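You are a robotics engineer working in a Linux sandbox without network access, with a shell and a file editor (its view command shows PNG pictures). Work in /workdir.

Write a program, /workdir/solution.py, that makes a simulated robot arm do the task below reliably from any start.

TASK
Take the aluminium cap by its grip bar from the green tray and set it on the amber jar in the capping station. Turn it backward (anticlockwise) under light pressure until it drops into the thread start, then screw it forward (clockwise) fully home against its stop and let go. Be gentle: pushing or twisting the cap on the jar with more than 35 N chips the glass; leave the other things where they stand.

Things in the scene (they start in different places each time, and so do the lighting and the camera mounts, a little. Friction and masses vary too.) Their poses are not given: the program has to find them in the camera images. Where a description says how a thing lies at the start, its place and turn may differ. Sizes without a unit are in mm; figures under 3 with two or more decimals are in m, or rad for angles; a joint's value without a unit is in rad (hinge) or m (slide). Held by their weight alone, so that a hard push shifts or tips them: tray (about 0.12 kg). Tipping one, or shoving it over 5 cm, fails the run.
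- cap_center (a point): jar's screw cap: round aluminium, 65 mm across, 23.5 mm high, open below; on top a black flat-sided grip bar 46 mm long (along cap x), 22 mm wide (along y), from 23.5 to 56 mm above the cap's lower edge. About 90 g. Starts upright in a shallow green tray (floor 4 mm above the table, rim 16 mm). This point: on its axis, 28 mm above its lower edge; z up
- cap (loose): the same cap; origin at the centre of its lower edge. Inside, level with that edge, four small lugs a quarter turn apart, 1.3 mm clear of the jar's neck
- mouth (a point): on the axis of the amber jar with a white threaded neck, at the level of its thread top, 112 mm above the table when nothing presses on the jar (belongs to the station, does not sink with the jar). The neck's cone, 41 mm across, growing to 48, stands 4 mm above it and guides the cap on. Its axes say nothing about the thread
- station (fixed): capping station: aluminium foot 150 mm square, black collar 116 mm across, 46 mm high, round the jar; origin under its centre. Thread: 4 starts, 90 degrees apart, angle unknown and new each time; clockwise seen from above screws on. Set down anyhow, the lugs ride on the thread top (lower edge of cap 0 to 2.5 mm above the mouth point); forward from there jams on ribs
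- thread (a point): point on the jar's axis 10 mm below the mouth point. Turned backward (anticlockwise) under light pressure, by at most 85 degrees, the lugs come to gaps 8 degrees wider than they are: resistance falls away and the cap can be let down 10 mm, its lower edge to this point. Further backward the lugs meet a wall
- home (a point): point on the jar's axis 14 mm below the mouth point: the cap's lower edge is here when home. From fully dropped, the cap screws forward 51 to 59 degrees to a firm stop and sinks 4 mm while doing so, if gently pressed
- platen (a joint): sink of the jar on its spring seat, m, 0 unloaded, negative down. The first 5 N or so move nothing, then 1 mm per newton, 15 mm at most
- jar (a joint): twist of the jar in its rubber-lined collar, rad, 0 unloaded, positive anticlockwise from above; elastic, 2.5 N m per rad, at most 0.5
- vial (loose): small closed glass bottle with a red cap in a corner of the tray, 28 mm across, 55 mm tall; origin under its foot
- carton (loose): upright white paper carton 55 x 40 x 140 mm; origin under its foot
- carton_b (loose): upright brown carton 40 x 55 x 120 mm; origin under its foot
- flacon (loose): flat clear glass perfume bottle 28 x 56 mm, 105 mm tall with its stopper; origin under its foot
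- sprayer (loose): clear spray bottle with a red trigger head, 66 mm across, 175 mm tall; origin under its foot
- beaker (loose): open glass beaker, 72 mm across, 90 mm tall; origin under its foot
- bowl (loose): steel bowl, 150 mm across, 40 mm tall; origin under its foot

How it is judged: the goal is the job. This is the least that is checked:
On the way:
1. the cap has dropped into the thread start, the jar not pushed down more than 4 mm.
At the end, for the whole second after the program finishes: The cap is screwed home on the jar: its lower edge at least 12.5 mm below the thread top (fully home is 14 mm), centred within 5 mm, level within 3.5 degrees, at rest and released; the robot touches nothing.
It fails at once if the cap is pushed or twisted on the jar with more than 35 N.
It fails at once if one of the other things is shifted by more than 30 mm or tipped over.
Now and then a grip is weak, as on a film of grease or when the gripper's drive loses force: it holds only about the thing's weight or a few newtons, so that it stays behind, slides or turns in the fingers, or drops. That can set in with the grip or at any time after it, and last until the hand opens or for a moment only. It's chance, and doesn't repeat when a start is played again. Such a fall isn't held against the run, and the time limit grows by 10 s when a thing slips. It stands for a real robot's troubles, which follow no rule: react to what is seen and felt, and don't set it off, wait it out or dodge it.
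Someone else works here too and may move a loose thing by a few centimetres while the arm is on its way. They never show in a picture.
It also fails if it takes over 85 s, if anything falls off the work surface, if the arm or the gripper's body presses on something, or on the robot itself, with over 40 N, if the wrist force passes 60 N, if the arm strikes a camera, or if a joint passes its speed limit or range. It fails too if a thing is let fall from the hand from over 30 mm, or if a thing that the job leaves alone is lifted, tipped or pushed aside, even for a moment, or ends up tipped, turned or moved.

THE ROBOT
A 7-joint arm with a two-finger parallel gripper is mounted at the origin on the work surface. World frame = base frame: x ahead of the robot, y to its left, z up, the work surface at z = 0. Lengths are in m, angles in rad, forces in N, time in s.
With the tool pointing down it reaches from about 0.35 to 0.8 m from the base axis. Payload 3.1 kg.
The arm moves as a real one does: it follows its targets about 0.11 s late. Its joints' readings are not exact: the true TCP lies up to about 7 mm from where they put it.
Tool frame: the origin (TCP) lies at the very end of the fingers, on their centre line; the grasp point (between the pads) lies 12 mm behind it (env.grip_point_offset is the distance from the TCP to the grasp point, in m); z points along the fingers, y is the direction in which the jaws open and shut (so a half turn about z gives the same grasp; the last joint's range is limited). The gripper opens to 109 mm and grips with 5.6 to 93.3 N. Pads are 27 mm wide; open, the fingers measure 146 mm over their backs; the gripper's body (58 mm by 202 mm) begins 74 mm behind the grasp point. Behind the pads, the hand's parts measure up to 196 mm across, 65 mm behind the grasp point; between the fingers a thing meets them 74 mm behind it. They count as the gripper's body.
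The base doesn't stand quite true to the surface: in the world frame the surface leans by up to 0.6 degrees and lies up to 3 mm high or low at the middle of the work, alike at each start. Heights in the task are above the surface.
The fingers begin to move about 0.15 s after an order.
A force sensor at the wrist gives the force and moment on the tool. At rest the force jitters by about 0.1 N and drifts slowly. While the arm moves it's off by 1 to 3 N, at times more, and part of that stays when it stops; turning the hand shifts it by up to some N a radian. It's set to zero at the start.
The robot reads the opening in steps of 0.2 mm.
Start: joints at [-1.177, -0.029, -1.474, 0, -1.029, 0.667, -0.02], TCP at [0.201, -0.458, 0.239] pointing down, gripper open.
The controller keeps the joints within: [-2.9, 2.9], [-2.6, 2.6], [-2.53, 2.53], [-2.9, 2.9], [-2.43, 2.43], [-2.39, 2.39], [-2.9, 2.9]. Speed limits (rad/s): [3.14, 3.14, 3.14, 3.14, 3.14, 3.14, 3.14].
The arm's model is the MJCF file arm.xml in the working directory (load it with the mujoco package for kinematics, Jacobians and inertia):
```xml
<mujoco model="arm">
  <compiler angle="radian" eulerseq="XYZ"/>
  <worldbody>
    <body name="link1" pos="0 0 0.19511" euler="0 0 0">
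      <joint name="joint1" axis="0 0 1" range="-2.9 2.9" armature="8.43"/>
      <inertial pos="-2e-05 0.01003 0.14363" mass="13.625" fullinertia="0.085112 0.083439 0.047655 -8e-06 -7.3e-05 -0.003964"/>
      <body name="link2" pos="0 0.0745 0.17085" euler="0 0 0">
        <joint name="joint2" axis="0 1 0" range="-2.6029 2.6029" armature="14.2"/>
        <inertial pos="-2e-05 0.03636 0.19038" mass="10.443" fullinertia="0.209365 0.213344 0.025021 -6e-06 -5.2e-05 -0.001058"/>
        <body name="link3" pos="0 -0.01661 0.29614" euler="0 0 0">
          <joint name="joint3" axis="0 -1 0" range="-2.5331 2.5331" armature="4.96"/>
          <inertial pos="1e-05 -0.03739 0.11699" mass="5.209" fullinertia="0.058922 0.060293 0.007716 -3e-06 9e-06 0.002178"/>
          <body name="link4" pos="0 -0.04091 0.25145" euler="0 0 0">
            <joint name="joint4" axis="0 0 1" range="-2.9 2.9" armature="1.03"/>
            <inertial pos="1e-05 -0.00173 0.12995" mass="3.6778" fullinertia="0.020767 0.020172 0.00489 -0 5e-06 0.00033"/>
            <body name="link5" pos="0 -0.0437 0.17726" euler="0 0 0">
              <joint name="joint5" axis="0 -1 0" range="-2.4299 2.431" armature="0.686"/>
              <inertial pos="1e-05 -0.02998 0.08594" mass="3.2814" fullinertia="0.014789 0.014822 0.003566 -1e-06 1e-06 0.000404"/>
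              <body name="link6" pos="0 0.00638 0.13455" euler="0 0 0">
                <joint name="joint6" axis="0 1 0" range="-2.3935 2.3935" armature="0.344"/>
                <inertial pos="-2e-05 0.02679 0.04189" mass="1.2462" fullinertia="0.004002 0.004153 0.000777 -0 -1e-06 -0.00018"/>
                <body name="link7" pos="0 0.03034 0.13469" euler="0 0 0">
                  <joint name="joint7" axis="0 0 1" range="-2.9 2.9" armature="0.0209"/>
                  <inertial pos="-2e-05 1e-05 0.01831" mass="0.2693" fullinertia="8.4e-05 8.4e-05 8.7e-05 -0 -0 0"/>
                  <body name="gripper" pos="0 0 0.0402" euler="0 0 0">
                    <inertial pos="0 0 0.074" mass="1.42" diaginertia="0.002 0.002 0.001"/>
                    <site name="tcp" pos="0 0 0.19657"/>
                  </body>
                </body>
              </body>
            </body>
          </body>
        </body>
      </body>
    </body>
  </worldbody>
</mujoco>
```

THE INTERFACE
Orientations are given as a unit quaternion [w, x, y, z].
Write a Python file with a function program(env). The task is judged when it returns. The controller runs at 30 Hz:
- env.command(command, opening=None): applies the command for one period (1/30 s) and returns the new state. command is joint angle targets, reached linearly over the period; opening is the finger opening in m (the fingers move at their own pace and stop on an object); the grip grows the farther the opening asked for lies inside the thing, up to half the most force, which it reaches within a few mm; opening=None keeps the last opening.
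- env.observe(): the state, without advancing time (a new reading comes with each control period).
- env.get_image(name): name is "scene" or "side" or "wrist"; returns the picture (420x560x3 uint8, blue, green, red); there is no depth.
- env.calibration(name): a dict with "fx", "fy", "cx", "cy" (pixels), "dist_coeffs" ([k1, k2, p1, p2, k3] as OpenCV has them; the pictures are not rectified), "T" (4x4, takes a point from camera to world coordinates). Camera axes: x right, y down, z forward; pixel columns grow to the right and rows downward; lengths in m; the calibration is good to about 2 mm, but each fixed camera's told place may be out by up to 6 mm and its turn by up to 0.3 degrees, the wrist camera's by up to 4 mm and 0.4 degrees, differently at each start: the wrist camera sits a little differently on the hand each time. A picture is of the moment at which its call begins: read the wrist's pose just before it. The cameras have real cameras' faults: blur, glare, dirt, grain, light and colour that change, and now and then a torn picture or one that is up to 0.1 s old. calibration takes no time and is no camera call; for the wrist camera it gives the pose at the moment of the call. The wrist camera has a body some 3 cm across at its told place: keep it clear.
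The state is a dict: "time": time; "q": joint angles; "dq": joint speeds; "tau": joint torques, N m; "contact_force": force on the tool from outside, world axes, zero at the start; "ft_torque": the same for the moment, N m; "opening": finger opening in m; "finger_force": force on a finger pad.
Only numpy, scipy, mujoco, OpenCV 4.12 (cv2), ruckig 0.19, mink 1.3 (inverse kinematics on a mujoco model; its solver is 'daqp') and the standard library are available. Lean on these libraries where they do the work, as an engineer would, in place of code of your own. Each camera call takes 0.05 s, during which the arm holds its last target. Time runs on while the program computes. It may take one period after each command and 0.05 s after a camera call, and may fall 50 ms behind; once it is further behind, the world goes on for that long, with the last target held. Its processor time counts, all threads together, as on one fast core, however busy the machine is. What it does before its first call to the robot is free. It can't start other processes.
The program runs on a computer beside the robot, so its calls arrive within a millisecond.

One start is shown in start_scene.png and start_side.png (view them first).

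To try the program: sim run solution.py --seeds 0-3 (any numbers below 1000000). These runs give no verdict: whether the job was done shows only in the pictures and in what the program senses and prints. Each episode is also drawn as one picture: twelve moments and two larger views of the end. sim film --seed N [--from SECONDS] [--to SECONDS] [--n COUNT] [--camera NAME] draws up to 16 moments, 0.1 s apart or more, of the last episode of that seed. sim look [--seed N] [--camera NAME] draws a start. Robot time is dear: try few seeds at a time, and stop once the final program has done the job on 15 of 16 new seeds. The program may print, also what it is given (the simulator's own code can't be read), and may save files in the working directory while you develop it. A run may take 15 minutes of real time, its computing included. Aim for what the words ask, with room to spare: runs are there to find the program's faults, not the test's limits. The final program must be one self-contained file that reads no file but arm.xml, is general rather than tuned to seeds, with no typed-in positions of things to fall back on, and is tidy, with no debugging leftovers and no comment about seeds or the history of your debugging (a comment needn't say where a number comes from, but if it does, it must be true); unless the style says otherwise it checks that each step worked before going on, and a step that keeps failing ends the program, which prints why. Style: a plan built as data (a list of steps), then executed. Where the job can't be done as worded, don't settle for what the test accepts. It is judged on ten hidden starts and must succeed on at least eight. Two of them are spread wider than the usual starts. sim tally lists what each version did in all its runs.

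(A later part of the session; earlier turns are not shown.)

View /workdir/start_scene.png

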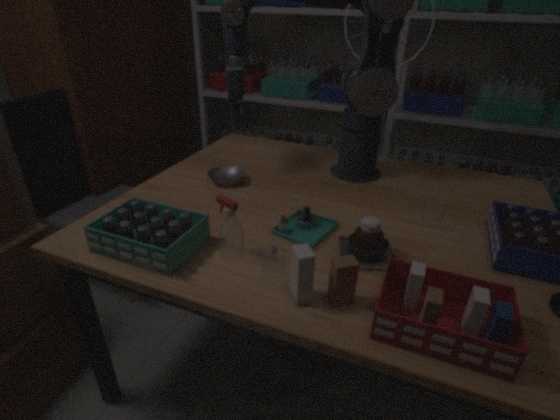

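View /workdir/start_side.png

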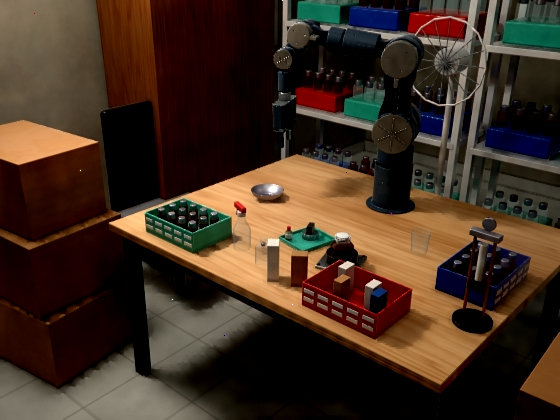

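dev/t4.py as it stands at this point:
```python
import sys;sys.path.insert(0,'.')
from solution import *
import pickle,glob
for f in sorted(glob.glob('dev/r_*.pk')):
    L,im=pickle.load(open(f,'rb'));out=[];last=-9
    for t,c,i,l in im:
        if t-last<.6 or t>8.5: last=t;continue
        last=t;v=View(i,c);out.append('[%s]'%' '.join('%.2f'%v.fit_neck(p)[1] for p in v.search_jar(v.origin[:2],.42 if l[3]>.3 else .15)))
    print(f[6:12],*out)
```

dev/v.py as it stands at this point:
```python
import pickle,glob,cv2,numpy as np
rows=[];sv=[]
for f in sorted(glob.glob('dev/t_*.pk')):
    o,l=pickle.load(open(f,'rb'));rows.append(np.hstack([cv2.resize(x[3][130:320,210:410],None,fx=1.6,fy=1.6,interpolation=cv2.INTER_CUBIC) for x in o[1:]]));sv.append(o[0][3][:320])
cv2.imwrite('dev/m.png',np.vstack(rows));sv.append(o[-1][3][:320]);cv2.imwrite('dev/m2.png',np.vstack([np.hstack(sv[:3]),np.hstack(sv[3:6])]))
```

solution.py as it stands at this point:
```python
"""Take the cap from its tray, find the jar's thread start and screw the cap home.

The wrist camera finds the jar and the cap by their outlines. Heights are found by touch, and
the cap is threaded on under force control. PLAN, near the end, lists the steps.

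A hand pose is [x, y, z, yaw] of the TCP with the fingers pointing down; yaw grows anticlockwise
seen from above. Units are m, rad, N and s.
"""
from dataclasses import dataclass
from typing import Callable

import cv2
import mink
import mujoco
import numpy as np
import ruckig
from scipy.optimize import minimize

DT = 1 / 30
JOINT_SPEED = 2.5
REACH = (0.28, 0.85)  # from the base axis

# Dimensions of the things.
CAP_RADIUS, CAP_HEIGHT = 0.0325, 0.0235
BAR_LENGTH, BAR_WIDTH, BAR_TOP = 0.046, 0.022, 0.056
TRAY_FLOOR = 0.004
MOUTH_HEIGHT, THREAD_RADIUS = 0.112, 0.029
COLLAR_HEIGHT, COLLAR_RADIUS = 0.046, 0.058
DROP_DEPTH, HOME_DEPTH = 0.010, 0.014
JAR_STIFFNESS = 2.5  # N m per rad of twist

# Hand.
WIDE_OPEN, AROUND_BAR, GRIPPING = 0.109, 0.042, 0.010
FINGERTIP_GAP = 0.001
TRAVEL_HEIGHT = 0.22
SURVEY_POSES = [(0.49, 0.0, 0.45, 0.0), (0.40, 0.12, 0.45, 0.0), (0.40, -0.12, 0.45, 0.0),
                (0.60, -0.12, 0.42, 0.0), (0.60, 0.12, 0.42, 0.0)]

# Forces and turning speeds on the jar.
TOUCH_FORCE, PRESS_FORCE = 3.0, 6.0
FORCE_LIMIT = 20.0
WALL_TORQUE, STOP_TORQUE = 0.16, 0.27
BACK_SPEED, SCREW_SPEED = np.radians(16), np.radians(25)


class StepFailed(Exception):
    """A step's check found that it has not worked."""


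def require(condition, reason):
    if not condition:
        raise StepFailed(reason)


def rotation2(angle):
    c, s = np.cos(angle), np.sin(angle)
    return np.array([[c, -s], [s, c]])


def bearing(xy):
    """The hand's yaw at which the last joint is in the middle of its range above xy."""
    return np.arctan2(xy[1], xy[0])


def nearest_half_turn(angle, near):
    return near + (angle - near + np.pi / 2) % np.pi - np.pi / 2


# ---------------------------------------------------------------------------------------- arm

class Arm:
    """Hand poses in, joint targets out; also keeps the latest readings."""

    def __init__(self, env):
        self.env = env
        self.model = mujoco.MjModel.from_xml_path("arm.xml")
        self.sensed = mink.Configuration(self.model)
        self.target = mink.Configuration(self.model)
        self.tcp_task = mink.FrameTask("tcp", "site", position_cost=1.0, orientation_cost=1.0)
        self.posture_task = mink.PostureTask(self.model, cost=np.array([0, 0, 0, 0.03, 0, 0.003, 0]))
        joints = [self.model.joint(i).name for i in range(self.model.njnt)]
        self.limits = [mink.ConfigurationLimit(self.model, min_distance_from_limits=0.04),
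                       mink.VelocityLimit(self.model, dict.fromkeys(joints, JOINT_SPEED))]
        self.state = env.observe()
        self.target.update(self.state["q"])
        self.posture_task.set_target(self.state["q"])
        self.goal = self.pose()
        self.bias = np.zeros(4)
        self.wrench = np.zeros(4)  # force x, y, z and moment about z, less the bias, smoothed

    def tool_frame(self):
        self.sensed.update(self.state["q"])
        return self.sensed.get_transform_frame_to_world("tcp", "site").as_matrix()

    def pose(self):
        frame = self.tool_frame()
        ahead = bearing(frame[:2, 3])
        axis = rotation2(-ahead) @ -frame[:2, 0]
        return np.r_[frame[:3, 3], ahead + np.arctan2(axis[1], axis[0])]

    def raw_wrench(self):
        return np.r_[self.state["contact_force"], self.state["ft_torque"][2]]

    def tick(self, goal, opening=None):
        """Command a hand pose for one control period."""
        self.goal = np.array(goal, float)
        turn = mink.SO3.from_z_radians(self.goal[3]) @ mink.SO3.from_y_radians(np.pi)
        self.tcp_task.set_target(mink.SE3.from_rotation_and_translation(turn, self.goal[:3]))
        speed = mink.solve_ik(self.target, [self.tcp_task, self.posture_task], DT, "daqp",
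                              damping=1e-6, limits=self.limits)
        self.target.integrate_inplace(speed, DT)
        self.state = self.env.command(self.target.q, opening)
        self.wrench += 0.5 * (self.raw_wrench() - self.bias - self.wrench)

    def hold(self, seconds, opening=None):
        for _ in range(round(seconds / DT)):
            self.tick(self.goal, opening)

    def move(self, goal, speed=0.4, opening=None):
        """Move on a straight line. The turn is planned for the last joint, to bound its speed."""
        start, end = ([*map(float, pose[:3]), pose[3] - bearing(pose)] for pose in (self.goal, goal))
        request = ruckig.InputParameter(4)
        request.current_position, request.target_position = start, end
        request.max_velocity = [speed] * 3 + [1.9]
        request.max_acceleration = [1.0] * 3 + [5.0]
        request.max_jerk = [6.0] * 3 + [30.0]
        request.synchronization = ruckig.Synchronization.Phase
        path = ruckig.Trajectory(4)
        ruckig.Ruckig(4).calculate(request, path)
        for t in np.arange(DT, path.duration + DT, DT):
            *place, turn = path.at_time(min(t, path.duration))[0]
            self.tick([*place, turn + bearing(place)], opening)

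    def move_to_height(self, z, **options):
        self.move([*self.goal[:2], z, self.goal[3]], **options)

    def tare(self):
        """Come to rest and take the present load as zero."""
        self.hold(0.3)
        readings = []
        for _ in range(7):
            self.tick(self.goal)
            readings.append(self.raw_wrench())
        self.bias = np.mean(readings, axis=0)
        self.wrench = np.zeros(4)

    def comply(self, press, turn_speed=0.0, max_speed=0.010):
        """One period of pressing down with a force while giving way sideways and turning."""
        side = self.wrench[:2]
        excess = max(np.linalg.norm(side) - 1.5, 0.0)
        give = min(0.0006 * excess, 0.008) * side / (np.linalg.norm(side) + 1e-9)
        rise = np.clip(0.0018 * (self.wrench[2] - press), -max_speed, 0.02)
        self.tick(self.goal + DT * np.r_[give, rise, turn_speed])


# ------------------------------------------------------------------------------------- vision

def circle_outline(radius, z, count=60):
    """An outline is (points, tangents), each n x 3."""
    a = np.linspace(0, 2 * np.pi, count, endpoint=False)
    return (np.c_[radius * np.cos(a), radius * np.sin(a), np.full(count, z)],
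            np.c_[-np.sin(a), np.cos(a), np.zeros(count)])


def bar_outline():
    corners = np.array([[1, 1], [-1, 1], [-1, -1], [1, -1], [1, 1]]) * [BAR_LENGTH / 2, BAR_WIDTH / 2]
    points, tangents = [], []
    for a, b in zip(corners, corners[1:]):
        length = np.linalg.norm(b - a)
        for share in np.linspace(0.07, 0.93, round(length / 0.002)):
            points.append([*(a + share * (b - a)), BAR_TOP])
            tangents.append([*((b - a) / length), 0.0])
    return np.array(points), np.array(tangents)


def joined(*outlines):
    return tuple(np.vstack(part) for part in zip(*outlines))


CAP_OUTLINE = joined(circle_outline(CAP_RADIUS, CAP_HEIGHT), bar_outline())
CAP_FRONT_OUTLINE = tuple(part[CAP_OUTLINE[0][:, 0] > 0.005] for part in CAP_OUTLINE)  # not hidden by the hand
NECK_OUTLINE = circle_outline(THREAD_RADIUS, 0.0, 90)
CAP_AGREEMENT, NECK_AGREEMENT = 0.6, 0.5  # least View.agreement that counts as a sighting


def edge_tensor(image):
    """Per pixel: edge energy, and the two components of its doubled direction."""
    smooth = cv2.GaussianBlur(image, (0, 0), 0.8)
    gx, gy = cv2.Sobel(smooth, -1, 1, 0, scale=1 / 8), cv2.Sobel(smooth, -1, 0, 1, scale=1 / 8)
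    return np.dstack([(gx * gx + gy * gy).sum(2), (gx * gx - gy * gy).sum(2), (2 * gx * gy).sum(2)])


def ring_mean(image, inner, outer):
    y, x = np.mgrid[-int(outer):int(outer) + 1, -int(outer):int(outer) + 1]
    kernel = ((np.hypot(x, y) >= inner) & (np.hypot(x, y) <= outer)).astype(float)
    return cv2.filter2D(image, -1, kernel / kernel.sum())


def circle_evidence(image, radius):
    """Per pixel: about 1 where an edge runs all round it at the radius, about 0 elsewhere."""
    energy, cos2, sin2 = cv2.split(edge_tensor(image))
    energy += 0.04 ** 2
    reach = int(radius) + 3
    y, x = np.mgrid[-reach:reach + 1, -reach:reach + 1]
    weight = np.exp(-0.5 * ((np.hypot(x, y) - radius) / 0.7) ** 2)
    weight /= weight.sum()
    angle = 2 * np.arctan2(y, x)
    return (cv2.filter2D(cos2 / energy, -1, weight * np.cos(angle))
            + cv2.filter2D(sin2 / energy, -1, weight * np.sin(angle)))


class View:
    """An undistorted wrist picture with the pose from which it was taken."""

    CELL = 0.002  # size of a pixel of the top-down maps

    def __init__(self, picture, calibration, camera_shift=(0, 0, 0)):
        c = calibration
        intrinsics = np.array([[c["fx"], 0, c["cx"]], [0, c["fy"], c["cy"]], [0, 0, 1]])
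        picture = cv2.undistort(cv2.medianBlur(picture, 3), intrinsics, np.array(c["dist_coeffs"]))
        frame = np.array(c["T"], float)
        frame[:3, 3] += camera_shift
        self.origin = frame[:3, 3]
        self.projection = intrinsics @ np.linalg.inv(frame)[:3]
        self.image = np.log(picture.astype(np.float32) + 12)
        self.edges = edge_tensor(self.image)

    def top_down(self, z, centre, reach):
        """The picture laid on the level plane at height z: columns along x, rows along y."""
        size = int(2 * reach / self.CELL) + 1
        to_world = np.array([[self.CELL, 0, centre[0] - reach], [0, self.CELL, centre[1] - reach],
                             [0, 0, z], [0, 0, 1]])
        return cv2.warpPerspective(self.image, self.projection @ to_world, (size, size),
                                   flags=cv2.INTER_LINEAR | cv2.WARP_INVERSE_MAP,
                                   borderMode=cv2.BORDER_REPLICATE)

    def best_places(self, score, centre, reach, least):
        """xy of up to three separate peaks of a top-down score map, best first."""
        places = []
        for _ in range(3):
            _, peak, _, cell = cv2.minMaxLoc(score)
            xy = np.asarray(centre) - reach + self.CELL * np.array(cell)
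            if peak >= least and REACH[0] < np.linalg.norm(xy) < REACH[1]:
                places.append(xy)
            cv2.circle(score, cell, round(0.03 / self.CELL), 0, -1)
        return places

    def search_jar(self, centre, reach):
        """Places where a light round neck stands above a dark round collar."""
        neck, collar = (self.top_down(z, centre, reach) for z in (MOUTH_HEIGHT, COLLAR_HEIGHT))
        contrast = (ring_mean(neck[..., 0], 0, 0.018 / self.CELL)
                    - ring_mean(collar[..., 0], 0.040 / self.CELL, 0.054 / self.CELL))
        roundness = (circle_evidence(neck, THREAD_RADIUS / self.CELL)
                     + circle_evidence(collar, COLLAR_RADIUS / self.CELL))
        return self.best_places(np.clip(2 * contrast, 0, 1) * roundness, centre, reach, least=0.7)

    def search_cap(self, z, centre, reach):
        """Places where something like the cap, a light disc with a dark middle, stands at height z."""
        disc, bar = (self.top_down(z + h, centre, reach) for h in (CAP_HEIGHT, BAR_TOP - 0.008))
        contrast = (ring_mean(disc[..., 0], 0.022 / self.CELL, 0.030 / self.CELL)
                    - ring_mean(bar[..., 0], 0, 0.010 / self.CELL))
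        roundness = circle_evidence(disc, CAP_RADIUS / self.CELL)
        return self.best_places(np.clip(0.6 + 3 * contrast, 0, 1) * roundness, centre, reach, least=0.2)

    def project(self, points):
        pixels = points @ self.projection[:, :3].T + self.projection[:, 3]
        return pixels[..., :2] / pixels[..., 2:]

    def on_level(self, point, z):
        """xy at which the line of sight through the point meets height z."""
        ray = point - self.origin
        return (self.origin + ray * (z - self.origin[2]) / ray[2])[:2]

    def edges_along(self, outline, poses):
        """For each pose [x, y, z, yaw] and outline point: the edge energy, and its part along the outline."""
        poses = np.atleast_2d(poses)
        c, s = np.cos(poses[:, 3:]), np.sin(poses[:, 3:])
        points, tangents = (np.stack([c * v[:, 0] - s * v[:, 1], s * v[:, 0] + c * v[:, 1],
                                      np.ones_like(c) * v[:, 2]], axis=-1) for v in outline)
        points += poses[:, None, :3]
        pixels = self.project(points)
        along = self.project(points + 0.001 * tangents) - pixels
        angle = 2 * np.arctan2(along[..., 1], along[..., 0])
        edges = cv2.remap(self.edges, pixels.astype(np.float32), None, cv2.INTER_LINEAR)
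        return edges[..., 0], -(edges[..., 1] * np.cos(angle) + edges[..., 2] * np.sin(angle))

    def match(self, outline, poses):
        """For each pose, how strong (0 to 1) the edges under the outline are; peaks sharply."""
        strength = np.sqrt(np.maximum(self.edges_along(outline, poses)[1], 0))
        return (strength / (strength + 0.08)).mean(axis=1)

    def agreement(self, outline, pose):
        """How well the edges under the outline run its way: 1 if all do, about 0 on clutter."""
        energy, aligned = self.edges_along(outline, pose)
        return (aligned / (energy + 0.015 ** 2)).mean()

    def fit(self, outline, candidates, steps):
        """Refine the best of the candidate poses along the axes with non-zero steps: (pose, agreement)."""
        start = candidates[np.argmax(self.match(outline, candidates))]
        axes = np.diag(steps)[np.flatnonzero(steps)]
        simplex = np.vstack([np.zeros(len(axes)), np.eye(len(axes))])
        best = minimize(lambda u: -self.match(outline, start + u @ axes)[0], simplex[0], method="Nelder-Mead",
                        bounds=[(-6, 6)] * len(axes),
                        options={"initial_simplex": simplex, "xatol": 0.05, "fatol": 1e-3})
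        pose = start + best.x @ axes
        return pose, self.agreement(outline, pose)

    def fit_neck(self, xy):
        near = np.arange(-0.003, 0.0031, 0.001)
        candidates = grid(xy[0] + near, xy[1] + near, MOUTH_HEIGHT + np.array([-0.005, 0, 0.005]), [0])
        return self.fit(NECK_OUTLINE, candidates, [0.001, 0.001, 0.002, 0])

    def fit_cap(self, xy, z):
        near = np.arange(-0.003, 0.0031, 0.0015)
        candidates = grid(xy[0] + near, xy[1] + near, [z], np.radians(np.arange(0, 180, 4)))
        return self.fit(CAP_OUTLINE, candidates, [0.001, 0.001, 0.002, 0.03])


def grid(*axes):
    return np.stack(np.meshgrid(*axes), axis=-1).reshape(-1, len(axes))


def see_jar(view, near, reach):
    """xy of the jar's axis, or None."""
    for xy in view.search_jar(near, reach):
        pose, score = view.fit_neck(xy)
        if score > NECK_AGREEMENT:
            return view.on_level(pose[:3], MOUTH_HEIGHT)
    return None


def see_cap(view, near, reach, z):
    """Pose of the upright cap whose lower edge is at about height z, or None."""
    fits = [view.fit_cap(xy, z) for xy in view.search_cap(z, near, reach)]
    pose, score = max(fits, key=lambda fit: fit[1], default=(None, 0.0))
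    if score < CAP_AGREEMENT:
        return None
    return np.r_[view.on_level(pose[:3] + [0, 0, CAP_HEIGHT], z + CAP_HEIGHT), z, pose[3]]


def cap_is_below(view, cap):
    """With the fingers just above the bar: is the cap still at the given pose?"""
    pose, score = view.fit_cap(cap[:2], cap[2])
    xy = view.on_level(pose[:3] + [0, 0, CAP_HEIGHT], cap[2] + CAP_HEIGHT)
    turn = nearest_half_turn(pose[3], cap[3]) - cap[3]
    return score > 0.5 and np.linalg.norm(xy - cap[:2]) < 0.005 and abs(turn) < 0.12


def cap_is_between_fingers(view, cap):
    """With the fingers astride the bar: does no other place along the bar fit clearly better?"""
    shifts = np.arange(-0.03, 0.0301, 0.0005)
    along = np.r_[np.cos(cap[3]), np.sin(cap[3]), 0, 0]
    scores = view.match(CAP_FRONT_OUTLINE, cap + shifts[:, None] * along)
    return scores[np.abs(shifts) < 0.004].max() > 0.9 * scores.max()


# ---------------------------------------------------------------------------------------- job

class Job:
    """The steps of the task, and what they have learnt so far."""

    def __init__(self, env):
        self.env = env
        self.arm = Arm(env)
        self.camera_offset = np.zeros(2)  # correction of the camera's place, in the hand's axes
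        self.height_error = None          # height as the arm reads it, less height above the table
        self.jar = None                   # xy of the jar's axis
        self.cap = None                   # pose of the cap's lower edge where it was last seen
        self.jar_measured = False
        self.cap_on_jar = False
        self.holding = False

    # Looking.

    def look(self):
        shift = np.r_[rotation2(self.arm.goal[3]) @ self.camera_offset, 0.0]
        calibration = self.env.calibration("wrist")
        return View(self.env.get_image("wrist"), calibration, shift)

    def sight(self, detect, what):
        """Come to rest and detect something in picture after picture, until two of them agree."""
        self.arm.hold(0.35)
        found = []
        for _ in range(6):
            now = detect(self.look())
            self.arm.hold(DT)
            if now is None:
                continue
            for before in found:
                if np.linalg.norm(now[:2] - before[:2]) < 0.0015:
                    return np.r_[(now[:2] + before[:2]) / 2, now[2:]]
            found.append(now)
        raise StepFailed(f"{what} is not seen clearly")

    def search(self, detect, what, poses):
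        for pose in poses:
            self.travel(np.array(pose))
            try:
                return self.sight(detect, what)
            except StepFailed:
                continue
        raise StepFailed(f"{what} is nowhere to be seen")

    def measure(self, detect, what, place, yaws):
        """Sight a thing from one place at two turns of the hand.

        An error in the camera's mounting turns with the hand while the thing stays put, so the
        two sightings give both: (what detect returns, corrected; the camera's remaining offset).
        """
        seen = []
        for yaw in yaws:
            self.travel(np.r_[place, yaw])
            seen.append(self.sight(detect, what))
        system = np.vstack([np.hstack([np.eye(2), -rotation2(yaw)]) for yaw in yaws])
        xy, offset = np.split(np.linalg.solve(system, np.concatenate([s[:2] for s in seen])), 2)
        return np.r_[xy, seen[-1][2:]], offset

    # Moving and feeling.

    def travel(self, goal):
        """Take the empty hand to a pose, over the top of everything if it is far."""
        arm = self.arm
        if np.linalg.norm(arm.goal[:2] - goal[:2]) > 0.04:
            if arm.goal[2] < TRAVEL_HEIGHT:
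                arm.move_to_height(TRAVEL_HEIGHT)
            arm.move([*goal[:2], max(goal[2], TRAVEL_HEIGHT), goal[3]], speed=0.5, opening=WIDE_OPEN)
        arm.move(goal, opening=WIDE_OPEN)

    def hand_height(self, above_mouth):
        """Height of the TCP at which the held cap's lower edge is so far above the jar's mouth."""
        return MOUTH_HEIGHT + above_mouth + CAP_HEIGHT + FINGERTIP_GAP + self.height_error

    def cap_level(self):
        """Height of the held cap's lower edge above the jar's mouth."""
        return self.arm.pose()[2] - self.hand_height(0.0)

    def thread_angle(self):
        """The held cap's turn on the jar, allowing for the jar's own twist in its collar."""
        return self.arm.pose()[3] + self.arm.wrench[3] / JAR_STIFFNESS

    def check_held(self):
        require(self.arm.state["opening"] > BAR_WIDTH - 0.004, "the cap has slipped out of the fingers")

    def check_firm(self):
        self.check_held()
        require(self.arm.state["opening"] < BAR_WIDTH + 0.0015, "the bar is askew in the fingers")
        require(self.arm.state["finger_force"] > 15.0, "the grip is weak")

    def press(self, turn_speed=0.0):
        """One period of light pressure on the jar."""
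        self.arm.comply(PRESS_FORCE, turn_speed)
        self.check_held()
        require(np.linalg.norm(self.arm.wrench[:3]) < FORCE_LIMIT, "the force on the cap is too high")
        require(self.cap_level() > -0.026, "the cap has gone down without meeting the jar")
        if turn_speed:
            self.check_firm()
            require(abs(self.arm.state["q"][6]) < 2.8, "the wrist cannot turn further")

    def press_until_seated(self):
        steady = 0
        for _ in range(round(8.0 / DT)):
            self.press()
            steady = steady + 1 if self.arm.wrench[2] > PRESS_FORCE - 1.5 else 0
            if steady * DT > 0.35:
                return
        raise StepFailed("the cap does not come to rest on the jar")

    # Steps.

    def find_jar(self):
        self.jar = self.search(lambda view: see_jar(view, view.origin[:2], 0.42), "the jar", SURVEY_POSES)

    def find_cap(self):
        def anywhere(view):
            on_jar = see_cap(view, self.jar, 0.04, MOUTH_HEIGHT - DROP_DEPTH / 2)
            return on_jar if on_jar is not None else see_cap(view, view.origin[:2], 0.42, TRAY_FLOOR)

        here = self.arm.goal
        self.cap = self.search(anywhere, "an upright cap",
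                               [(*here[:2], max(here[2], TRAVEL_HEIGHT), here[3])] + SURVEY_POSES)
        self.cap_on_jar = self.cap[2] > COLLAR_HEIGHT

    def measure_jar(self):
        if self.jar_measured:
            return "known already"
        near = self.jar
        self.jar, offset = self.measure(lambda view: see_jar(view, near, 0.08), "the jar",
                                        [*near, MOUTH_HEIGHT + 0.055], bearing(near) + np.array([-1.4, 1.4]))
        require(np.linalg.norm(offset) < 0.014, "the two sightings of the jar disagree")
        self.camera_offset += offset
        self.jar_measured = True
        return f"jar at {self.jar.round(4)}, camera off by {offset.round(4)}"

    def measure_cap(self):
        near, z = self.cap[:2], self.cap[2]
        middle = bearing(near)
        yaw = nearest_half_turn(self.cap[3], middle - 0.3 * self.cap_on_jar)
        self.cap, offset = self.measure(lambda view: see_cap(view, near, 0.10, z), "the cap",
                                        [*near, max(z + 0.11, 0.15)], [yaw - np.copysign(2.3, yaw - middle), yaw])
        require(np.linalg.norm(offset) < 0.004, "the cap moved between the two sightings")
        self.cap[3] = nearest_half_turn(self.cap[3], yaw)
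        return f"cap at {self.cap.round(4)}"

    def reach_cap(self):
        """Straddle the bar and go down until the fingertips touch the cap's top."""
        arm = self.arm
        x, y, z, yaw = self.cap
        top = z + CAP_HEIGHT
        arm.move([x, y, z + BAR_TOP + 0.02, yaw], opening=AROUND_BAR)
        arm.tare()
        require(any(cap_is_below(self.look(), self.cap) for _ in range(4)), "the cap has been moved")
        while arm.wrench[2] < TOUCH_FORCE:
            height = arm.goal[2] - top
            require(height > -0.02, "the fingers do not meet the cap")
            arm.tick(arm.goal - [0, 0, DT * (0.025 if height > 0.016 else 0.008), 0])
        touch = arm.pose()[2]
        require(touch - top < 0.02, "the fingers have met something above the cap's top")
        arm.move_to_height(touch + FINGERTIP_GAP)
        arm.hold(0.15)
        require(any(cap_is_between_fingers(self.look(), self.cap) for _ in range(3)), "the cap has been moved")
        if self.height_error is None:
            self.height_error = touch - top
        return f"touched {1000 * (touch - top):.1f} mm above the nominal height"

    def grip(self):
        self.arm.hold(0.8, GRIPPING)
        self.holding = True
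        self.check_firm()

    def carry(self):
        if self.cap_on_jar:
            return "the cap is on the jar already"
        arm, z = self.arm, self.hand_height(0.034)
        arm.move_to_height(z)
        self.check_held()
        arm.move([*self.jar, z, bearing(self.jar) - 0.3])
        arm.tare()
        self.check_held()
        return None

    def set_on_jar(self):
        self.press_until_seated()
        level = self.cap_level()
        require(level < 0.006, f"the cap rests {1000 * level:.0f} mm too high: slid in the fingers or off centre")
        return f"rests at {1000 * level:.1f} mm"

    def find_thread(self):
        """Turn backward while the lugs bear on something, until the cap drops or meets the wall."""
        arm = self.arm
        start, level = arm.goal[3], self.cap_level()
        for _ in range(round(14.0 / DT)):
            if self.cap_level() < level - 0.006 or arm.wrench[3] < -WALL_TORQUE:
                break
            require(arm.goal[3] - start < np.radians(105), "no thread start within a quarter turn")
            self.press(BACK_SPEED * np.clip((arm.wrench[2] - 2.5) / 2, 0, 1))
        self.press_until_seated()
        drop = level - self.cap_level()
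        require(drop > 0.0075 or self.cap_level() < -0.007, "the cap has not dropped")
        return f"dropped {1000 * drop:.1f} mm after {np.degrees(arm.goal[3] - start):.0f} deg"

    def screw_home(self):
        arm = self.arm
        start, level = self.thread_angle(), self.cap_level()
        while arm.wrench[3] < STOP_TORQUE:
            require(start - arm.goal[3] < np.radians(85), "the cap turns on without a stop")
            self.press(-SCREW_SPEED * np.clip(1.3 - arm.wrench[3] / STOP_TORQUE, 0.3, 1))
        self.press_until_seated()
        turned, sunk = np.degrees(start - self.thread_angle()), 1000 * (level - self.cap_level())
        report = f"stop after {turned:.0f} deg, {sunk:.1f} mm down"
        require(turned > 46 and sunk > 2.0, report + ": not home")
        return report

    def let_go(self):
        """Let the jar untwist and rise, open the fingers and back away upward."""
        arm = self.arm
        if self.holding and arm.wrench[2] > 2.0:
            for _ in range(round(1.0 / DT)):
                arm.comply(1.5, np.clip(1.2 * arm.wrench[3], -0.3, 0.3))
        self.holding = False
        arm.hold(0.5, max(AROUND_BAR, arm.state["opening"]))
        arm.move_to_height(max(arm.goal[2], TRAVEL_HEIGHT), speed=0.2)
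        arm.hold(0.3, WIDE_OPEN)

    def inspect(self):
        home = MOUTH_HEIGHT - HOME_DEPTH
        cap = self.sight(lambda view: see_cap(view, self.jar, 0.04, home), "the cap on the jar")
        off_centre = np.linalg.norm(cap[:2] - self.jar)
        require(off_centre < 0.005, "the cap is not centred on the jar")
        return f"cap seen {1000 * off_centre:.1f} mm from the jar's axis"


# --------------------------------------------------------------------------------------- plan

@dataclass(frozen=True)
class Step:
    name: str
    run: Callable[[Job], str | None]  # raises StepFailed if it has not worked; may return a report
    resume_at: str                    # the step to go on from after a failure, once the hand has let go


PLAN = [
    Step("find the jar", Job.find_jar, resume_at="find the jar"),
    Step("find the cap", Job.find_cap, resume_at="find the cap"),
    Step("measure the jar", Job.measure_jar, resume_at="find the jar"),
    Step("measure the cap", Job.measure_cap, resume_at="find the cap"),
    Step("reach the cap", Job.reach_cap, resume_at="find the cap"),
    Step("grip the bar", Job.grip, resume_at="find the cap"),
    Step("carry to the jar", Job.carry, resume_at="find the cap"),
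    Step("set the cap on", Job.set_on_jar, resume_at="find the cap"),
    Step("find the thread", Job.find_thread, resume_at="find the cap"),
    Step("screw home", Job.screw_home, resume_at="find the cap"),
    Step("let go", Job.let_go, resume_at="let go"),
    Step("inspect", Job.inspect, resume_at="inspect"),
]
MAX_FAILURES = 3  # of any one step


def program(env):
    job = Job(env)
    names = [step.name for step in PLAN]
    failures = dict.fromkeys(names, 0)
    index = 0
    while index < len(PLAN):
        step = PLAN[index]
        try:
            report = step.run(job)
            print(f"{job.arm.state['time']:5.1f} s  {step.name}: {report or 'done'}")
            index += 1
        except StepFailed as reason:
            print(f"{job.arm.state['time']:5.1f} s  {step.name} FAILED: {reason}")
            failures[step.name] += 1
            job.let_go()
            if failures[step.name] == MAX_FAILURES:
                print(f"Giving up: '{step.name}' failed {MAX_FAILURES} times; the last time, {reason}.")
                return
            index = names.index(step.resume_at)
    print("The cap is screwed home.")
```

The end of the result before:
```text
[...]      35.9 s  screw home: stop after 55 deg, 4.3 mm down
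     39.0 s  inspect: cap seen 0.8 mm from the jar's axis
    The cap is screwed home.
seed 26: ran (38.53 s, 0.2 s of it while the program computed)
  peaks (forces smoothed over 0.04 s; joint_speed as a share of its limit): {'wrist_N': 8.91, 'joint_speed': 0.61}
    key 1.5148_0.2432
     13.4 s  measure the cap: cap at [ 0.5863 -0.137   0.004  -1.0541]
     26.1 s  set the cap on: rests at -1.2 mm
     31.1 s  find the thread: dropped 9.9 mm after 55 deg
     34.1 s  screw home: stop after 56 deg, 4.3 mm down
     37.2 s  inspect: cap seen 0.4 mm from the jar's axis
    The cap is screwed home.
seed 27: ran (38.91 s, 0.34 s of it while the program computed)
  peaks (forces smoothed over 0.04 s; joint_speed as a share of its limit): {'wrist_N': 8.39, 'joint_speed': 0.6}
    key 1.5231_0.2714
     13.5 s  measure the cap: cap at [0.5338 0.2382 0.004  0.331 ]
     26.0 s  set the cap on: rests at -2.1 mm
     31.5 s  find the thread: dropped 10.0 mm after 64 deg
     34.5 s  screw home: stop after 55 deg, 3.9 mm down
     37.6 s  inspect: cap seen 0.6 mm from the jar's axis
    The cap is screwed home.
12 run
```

```bash
cd /workdir; cat > dev/t5.py <<'E'
import sys;sys.path.insert(0,'.')
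from solution import *
import pickle,glob
np.set_printoptions(precision=3,suppress=True,linewidth=170)
L,im=pickle.load(open('dev/r_1.5166_0.2611.pk','rb'));last=-9;r=[]
for t,c,i,l in im:
    if t>27:break
    i=cv2.imdecode(i,1);v=View(i,c)
    print('%.1f'%t,l[1:4],[(p,round(float(v.fit_neck(p)[1]),2)) for p in v.search_jar(v.origin[:2],.42)],[(p,round(float(v.fit_cap(p,.004)[1]),2)) for p in v.search_cap(.004,v.origin[:2],.42)][:1])
    if t-last>.8:r.append(i[:320])
    last=t
r=(r*2)[:9];cv2.imwrite('dev/m.png',np.vstack([np.hstack(r[i:i+3]) for i in (0,3,6)]))
r=[]
for f in sorted(glob.glob('dev/r_*.pk')):
    L,im=pickle.load(open(f,'rb'));g=np.flatnonzero(L[:,14]>30);M=L[g[0]+2:g[-1]]
    print(f,M[:,14].min().round(1),M[:,13].min(),M[:,13].max(),'Fxy',np.hypot(M[:,9],M[:,10])[M[:,3]<.15].max().round(1),'Fz',M[:,11].max().round(1),'Mz',M[:,12].min().round(2),M[:,12].max().round(2))
    r.append(np.vstack([cv2.imdecode(i,1)[150:310,230:390] for t,c,i,l in im if l[14]>30][:2]))
cv2.imwrite('dev/m2.png',np.hstack(r))
E
python dev/t5.py | sed 's/array//g'
```

View /workdir/dev/m.png

View /workdir/dev/m2.png

```text
1.9 [ 0.49 -0.    0.45] [(([ 0.703, -0.047]), 0.49)] [(([0.505, 0.149]), 0.92)]
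2.1 [ 0.49 -0.    0.45] [(([ 0.703, -0.047]), 0.49)] [(([0.503, 0.149]), 0.91)]
2.2 [ 0.49 -0.    0.45] [(([ 0.703, -0.047]), 0.49)] [(([0.503, 0.149]), 0.92)]
2.3 [ 0.49 -0.    0.45] [(([ 0.703, -0.047]), 0.49)] [(([0.503, 0.149]), 0.92)]
2.5 [ 0.49 -0.    0.45] [(([ 0.703, -0.047]), 0.49)] [(([0.503, 0.149]), 0.92)]
2.6 [ 0.49 -0.    0.45] [(([ 0.703, -0.047]), 0.45)] [(([0.503, 0.149]), 0.92)]
3.9 [0.4  0.12 0.45] [(([0.206, 0.226]), 0.3)] [(([0.504, 0.146]), 0.94)]
4.0 [0.4  0.12 0.45] [] [(([0.504, 0.146]), 0.94)]
4.1 [0.4  0.12 0.45] [(([0.206, 0.226]), 0.33)] [(([0.504, 0.146]), 0.94)]
4.2 [0.4  0.12 0.45] [] [(([0.504, 0.146]), 0.94)]
4.3 [0.4  0.12 0.45] [] [(([0.504, 0.146]), 0.95)]
4.4 [0.4  0.12 0.45] [] [(([0.504, 0.146]), 0.95)]
6.0 [ 0.4  -0.12  0.45] [(([ 0.325, -0.421]), 0.51)] [(([0.505, 0.143]), 0.87)]
6.1 [ 0.4  -0.12  0.45] [(([ 0.325, -0.421]), 0.51)] [(([0.505, 0.145]), 0.89)]
6.6 [ 0.4  -0.12  0.45] [(([ 0.325, -0.421]), 0.48)] [(([0.505, 0.147]), 0.88)]
6.7 [ 0.4  -0.12  0.45] [(([ 0.325, -0.421]), 0.48)] [(([0.505, 0.145]), 0.88)]
9.3 [ 0.325 -0.422  0.167] [(([ 0.295, -0.444]), 0.81)] [(([ 0.299, -0.434]), 0.42)]
9.4 [ 0.325 -0.422  0.167] [(([ 0.295, -0.446]), 0.83)] [(([ 0.299, -0.434]), 0.42)]
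11.9 [ 0.325 -0.422  0.167] [(([ 0.312, -0.426]), 0.8)] [(([ 0.286, -0.442]), 0.53)]
11.9 [ 0.325 -0.422  0.167] [(([ 0.312, -0.428]), 0.8)] [(([ 0.286, -0.442]), 0.49)]
15.4 [ 0.49 -0.    0.45] [(([ 0.703, -0.047]), 0.48)] [(([0.503, 0.149]), 0.92)]
15.5 [ 0.49 -0.    0.45] [(([ 0.703, -0.047]), 0.49)] [(([0.503, 0.149]), 0.91)]
15.6 [ 0.49 -0.    0.45] [(([ 0.703, -0.047]), 0.49)] [(([0.503, 0.149]), 0.91)]
15.7 [ 0.49 -0.    0.45] [(([ 0.703, -0.047]), 0.49)] [(([0.503, 0.149]), 0.92)]
15.8 [ 0.49 -0.    0.45] [(([ 0.703, -0.047]), 0.49)] [(([0.503, 0.149]), 0.92)]
15.9 [ 0.49 -0.    0.45] [(([ 0.703, -0.047]), 0.49)] [(([0.503, 0.149]), 0.92)]
17.2 [0.4  0.12 0.45] [(([0.206, 0.226]), 0.32)] [(([0.504, 0.146]), 0.94)]
17.3 [0.4  0.12 0.45] [] [(([0.504, 0.148]), 0.94)]
17.5 [0.4  0.12 0.45] [] [(([0.504, 0.146]), 0.95)]
17.6 [0.4  0.12 0.45] [] [(([0.504, 0.146]), 0.94)]
17.7 [0.4  0.12 0.45] [] [(([0.504, 0.146]), 0.95)]
17.8 [0.4  0.12 0.45] [] [(([0.504, 0.146]), 0.95)]
19.4 [ 0.4  -0.12  0.45] [(([ 0.325, -0.421]), 0.49)] [(([0.507, 0.147]), 0.88)]
19.5 [ 0.4  -0.12  0.45] [(([ 0.325, -0.421]), 0.49)] [(([0.507, 0.147]), 0.87)]
19.6 [ 0.4  -0.12  0.45] [(([ 0.325, -0.421]), 0.47)] [(([0.505, 0.145]), 0.87)]
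19.7 [ 0.4  -0.12  0.45] [(([ 0.325, -0.421]), 0.49)] [(([0.505, 0.147]), 0.88)]
19.8 [ 0.4  -0.12  0.45] [(([ 0.325, -0.421]), 0.49)] [(([0.507, 0.147]), 0.88)]
19.9 [ 0.4  -0.12  0.45] [(([ 0.325, -0.419]), 0.51)] [(([0.505, 0.147]), 0.88)]
21.5 [ 0.6  -0.12  0.42] [(([ 0.705, -0.046]), 0.92)] [(([0.501, 0.148]), 0.85)]
21.6 [ 0.6  -0.12  0.42] [(([ 0.705, -0.048]), 0.91)] [(([0.501, 0.148]), 0.83)]
22.1 [ 0.6  -0.12  0.42] [(([ 0.705, -0.048]), 0.92)] [(([0.501, 0.148]), 0.84)]
22.3 [ 0.6  -0.12  0.42] [(([ 0.705, -0.047]), 0.92)] [(([0.501, 0.149]), 0.83)]
24.9 [ 0.705 -0.047  0.167] [(([ 0.707, -0.043]), 0.77)] [(([ 0.693, -0.015]), 0.51)]
24.9 [ 0.705 -0.047  0.167] [(([ 0.707, -0.043]), 0.77)] [(([ 0.691, -0.017]), 0.51)]
dev/r_1.5056_0.2380.pk 46.6 0.021728 0.021728 Fxy 2.3 Fz 6.6 Mz -0.07 0.35
dev/r_1.5107_0.2618.pk 46.6 0.021728 0.021728 Fxy 2.8 Fz 7.0 Mz -0.04 0.37
dev/r_1.5118_0.2694.pk 46.5 0.021728 0.021952 Fxy 1.8 Fz 6.8 Mz -0.05 0.35
dev/r_1.5148_0.2432.pk 46.6 0.021728 0.021728 Fxy 2.6 Fz 7.0 Mz -0.05 0.36
dev/r_1.5166_0.2425.pk 46.6 0.021728 0.021728 Fxy 1.6 Fz 7.1 Mz -0.06 0.35
dev/r_1.5166_0.2611.pk 46.6 0.021728 0.021728 Fxy 2.7 Fz 7.1 Mz -0.14 0.34
dev/r_1.5167_0.2738.pk 46.6 0.021728 0.021728 Fxy 2.6 Fz 7.0 Mz -0.04 0.35
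dev/r_1.5173_0.2425.pk 46.6 0.021728 0.021728 Fxy 2.9 Fz 6.9 Mz -0.03 0.34
dev/r_1.5180_0.2538.pk 46.6 0.021728 0.021728 Fxy 1.8 Fz 6.8 Mz -0.06 0.35
dev/r_1.5231_0.2714.pk 46.6 0.021728 0.021728 Fxy 1.7 Fz 7.0 Mz -0.04 0.34
dev/r_1.5285_0.2543.pk 46.6 0.021728 0.021728 Fxy 1.6 Fz 7.0 Mz -0.06 0.36
dev/r_1.5330_0.2516.pk 46.6 0.021728 0.021728 Fxy 1.3 Fz 7.0 Mz -0.04 0.34
```

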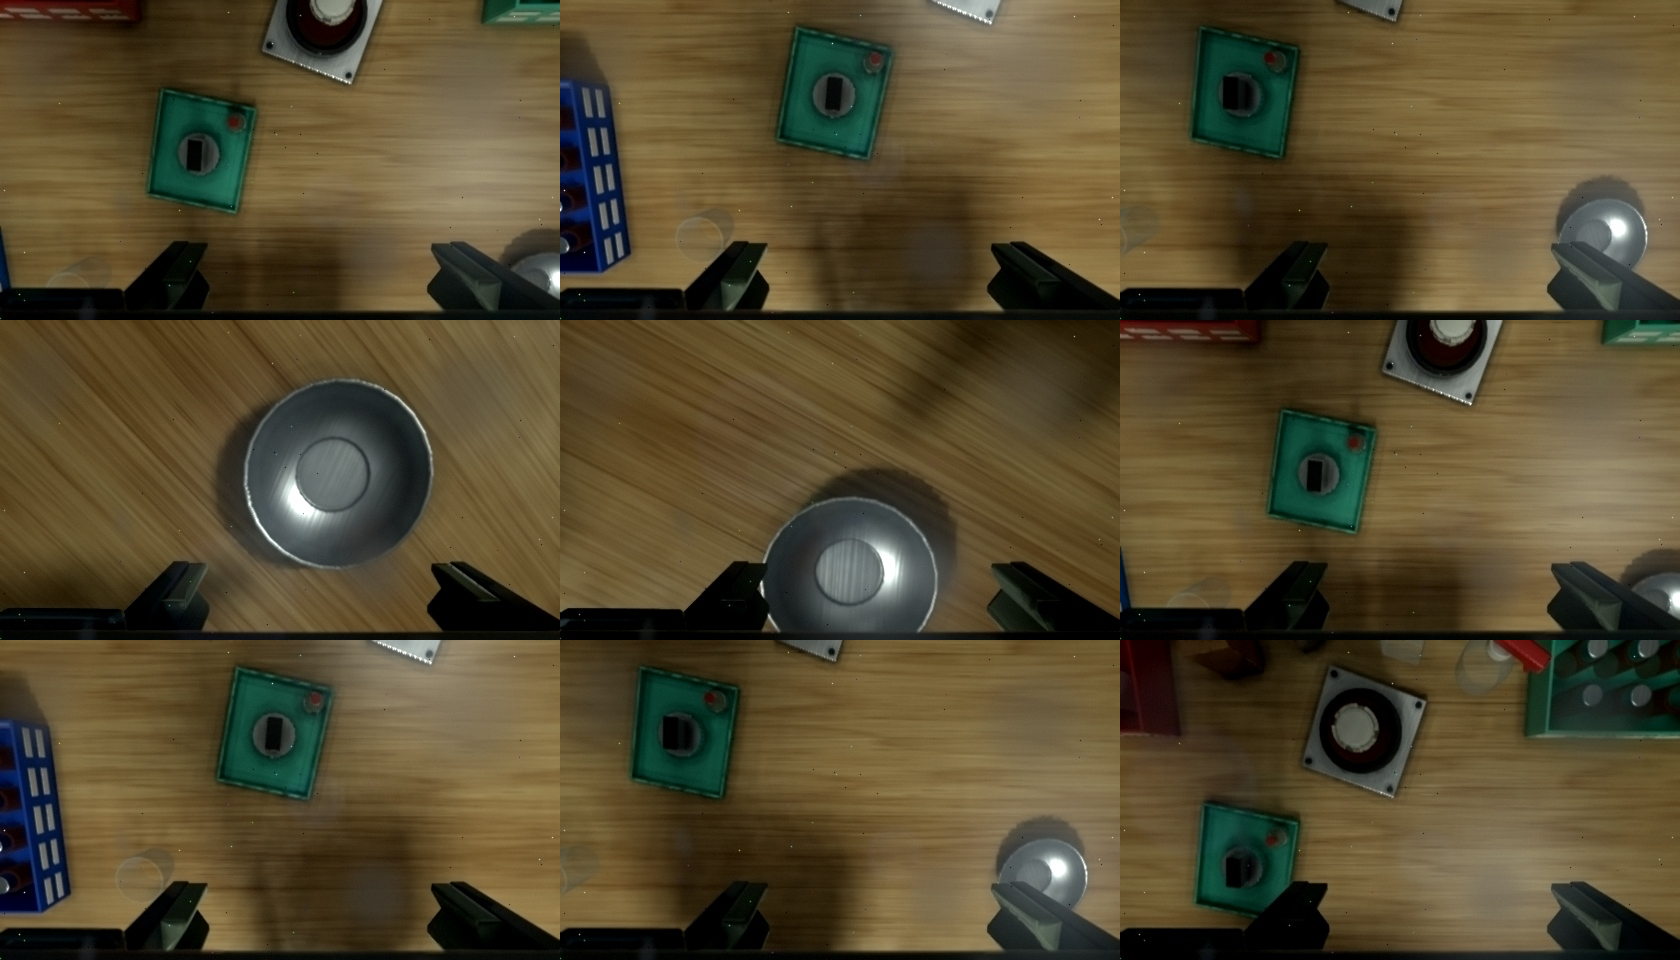

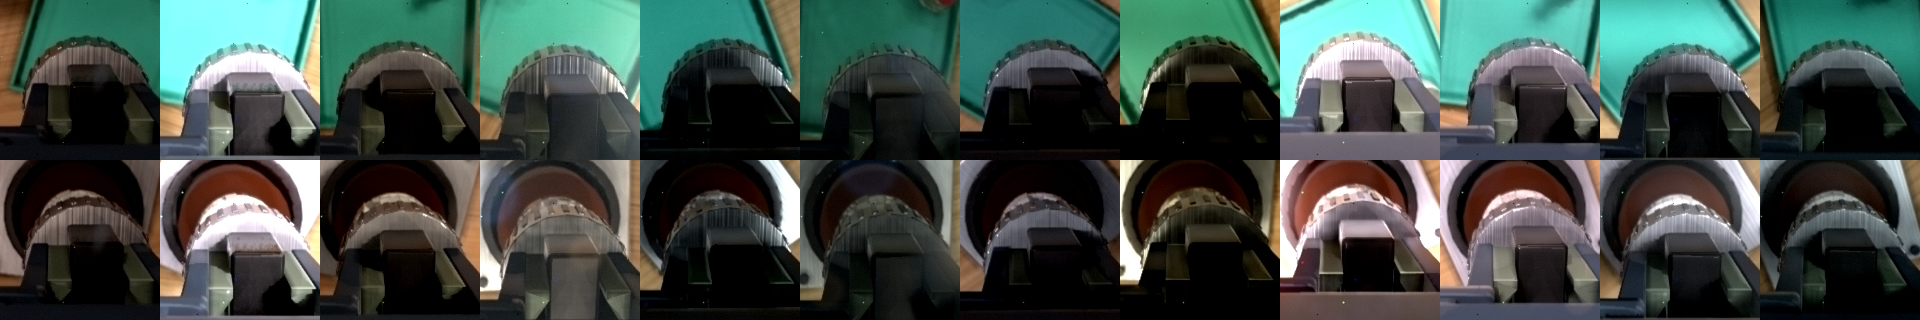

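```bash
cd /workdir; python - <<'E'
s=open('solution.py').read()
def rep(a,b):
    global s
    assert s.count(a)==1,(s.count(a),a); s=s.replace(a,b)
i=s.index("SURVEY_POSES =");j=s.index("\n\n# Forces")
s=s[:i]+'''SURVEY_POSES = [(0.50, 0.0, 0.49, 0.0), (0.62, 0.0, 0.45, 0.0), (0.50, 0.18, 0.45, 0.0),
                (0.39, 0.0, 0.45, 0.0), (0.50, -0.18, 0.45, 0.0)]  # together they overlook the reach'''+s[j:]
rep("CAP_AGREEMENT, NECK_AGREEMENT = 0.6, 0.5  # least View.agreement that counts as a sighting\n",
"COLLAR_OUTLINE = circle_outline(COLLAR_RADIUS, COLLAR_HEIGHT - MOUTH_HEIGHT, 90)\n\n# Least View.agreement that counts as a sighting.\nCAP_AGREEMENT, NECK_AGREEMENT, COLLAR_AGREEMENT = 0.6, 0.55, 0.4\n")
rep('''        if score > NECK_AGREEMENT:
''','''        if score > NECK_AGREEMENT and view.fit_collar(pose[:2])[1] > COLLAR_AGREEMENT:
''')
rep('''    def fit_neck(self, xy):
        near = np.arange(-0.003, 0.0031, 0.001)
        candidates = grid(xy[0] + near, xy[1] + near, MOUTH_HEIGHT + np.array([-0.005, 0, 0.005]), [0])
        return self.fit(NECK_OUTLINE, candidates, [0.001, 0.001, 0.002, 0])
''','''    def fit_jar(self, outline, xy):
        near = np.arange(-0.003, 0.0031, 0.001)
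        candidates = grid(xy[0] + near, xy[1] + near, MOUTH_HEIGHT + np.array([-0.005, 0, 0.005]), [0])
        return self.fit(outline, candidates, [0.001, 0.001, 0.002, 0])
''')
rep("view.fit_neck(xy)","view.fit_jar(NECK_OUTLINE, xy)")
rep("view.fit_collar(pose[:2])","view.fit_jar(COLLAR_OUTLINE, xy)")
rep("middle - 0.3 * self.cap_on_jar","middle - 0.17")
rep("        yaw = nearest_half_turn(self.cap[3], middle - 0.17)","        yaw = nearest_half_turn(self.cap[3], middle + START_TURN)")
rep("bearing(self.jar) - 0.3]","bearing(self.jar) + START_TURN]")
rep("BACK_SPEED, SCREW_SPEED = np.radians(16), np.radians(25)\n","BACK_SPEED, SCREW_SPEED = np.radians(16), np.radians(25)\nSTART_TURN = -0.17  # leaves the last joint equal room for turning backward and for screwing\n")
rep('''        if self.jar_measured:
            return "known already"
''','')
rep('''        if self.cap_on_jar:
            return "the cap is on the jar already"
''','')
rep("        self.check_held()\n        return None\n","        self.check_held()\n")
rep("        self.holding = True\n","")
rep("        self.holding = False\n\n","        self.pressing = False\n\n")
rep("        self.arm.comply(PRESS_FORCE, turn_speed)\n","        self.pressing = True\n        self.arm.comply(PRESS_FORCE, turn_speed)\n")
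rep("if self.holding and arm.wrench[2] > 2.0:","if self.pressing:")
rep("        self.holding = False\n","        self.pressing = False\n")
rep("once the hand has let go\n","once the hand has let go\n    skip_if: Callable[[Job], bool] = lambda job: False\n")
rep('Job.measure_jar, resume_at="find the jar")','Job.measure_jar, resume_at="find the jar", skip_if=lambda job: job.jar_measured)')
rep('Job.carry, resume_at="find the cap")','Job.carry, resume_at="find the cap", skip_if=lambda job: job.cap_on_jar)')
rep('''            report = step.run(job)
''','''            report = "not needed" if step.skip_if(job) else step.run(job)
''')
rep("def comply(self, press, turn_speed=0.0, max_speed=0.010):","def comply(self, press, turn_speed):")
rep("-max_speed, 0.02)","-0.01, 0.02)")
open('solution.py','w').write(s)
E
cat > dev/t4.py <<'E'
import sys;sys.path.insert(0,'.')
from solution import *
import pickle,glob
for f in sorted(glob.glob('dev/r_*.pk')+glob.glob('dev/old/r_*.pk')):
    L,im=pickle.load(open(f,'rb'));out=[];last=-9
    for t,c,i,l in im:
        if t-last<.6 or t>(28 if '0.2611' in f else 8.5): last=t;continue
        if i.ndim<3:i=cv2.imdecode(i,1)
        last=t;v=View(i,c);out.append('[%s]'%' '.join('%.2f/%.2f'%(v.fit_jar(NECK_OUTLINE,p)[1],v.fit_jar(COLLAR_OUTLINE,p)[1]) for p in v.search_jar(v.origin[:2],.42 if l[3]>.3 else .15)))
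    print(f[-16:-3],*out)
E
python dev/t4.py
```

```text
1.4984_0.2405 [0.87/0.90] [0.81/0.98] [0.89/0.96]
1.5045_0.2576 [0.73/0.87] [0.69/0.86] [0.85/0.96]
1.5061_0.2519 [0.91/0.98] [0.78/0.93] [0.79/0.96]
1.5062_0.2330 [0.89/0.86] [0.91/0.96] [0.74/0.87 0.35/0.50]
1.5069_0.2362 [0.85/0.91 0.39/0.40] [0.85/0.99] [0.82/0.93]
1.5075_0.2626 [0.93/0.99 0.30/0.42] [0.81/0.92] [0.86/0.94]
1.5107_0.2454 [0.87/0.97] [0.86/0.98] [0.83/0.94]
1.5109_0.2634 [0.88/0.99] [0.86/0.95] [0.84/0.97]
1.5118_0.2647 [0.83/0.90] [0.79/0.94] [0.85/0.96]
1.5205_0.2735 [0.92/0.99] [0.88/0.96] [0.81/0.93]
1.5229_0.2484 [0.88/0.97] [0.85/0.95] [0.86/0.96]
1.5237_0.2638 [0.86/0.94] [0.79/0.92] [0.86/0.95]
1.5285_0.2588 [0.85/0.97] [0.81/0.90] [0.88/0.97]
1.5374_0.2569 [0.88/0.99] [0.86/0.97] [0.83/0.95]
1.5056_0.2380 [0.88/0.99] [0.77/0.96] [0.85/0.97]
1.5107_0.2618 [0.81/0.81] [0.86/0.96] [0.71/0.86]
1.5118_0.2694 [0.82/0.90 0.31/0.59] [0.86/0.96] [0.85/0.97]
1.5148_0.2432 [0.85/0.90] [0.79/0.97] [0.83/0.96]
1.5166_0.2425 [0.82/0.93] [0.87/0.96] [0.85/0.96]
1.5166_0.2611 [0.49/0.57] [0.30/0.51] [0.51/0.55] [0.81/0.71] [0.80/0.53] [0.48/0.58] [0.32/0.53] [0.49/0.58] [0.92/0.99] [0.77/0.92] [0.76/0.94]
1.5167_0.2738 [0.83/0.94 0.38/0.42] [0.84/0.96] [0.84/0.97]
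1.5173_0.2425 [0.88/0.99] [0.84/0.98] [0.87/0.92]
1.5180_0.2538 [0.90/0.99] [0.73/0.76] [0.88/0.95]
1.5231_0.2714 [0.90/0.99] [0.80/0.95] [0.86/0.95]
1.5285_0.2543 [0.66/0.79] [0.88/0.95] [0.79/0.94]
1.5330_0.2516 [0.78/0.72] [0.87/0.98] [0.84/0.96]
```

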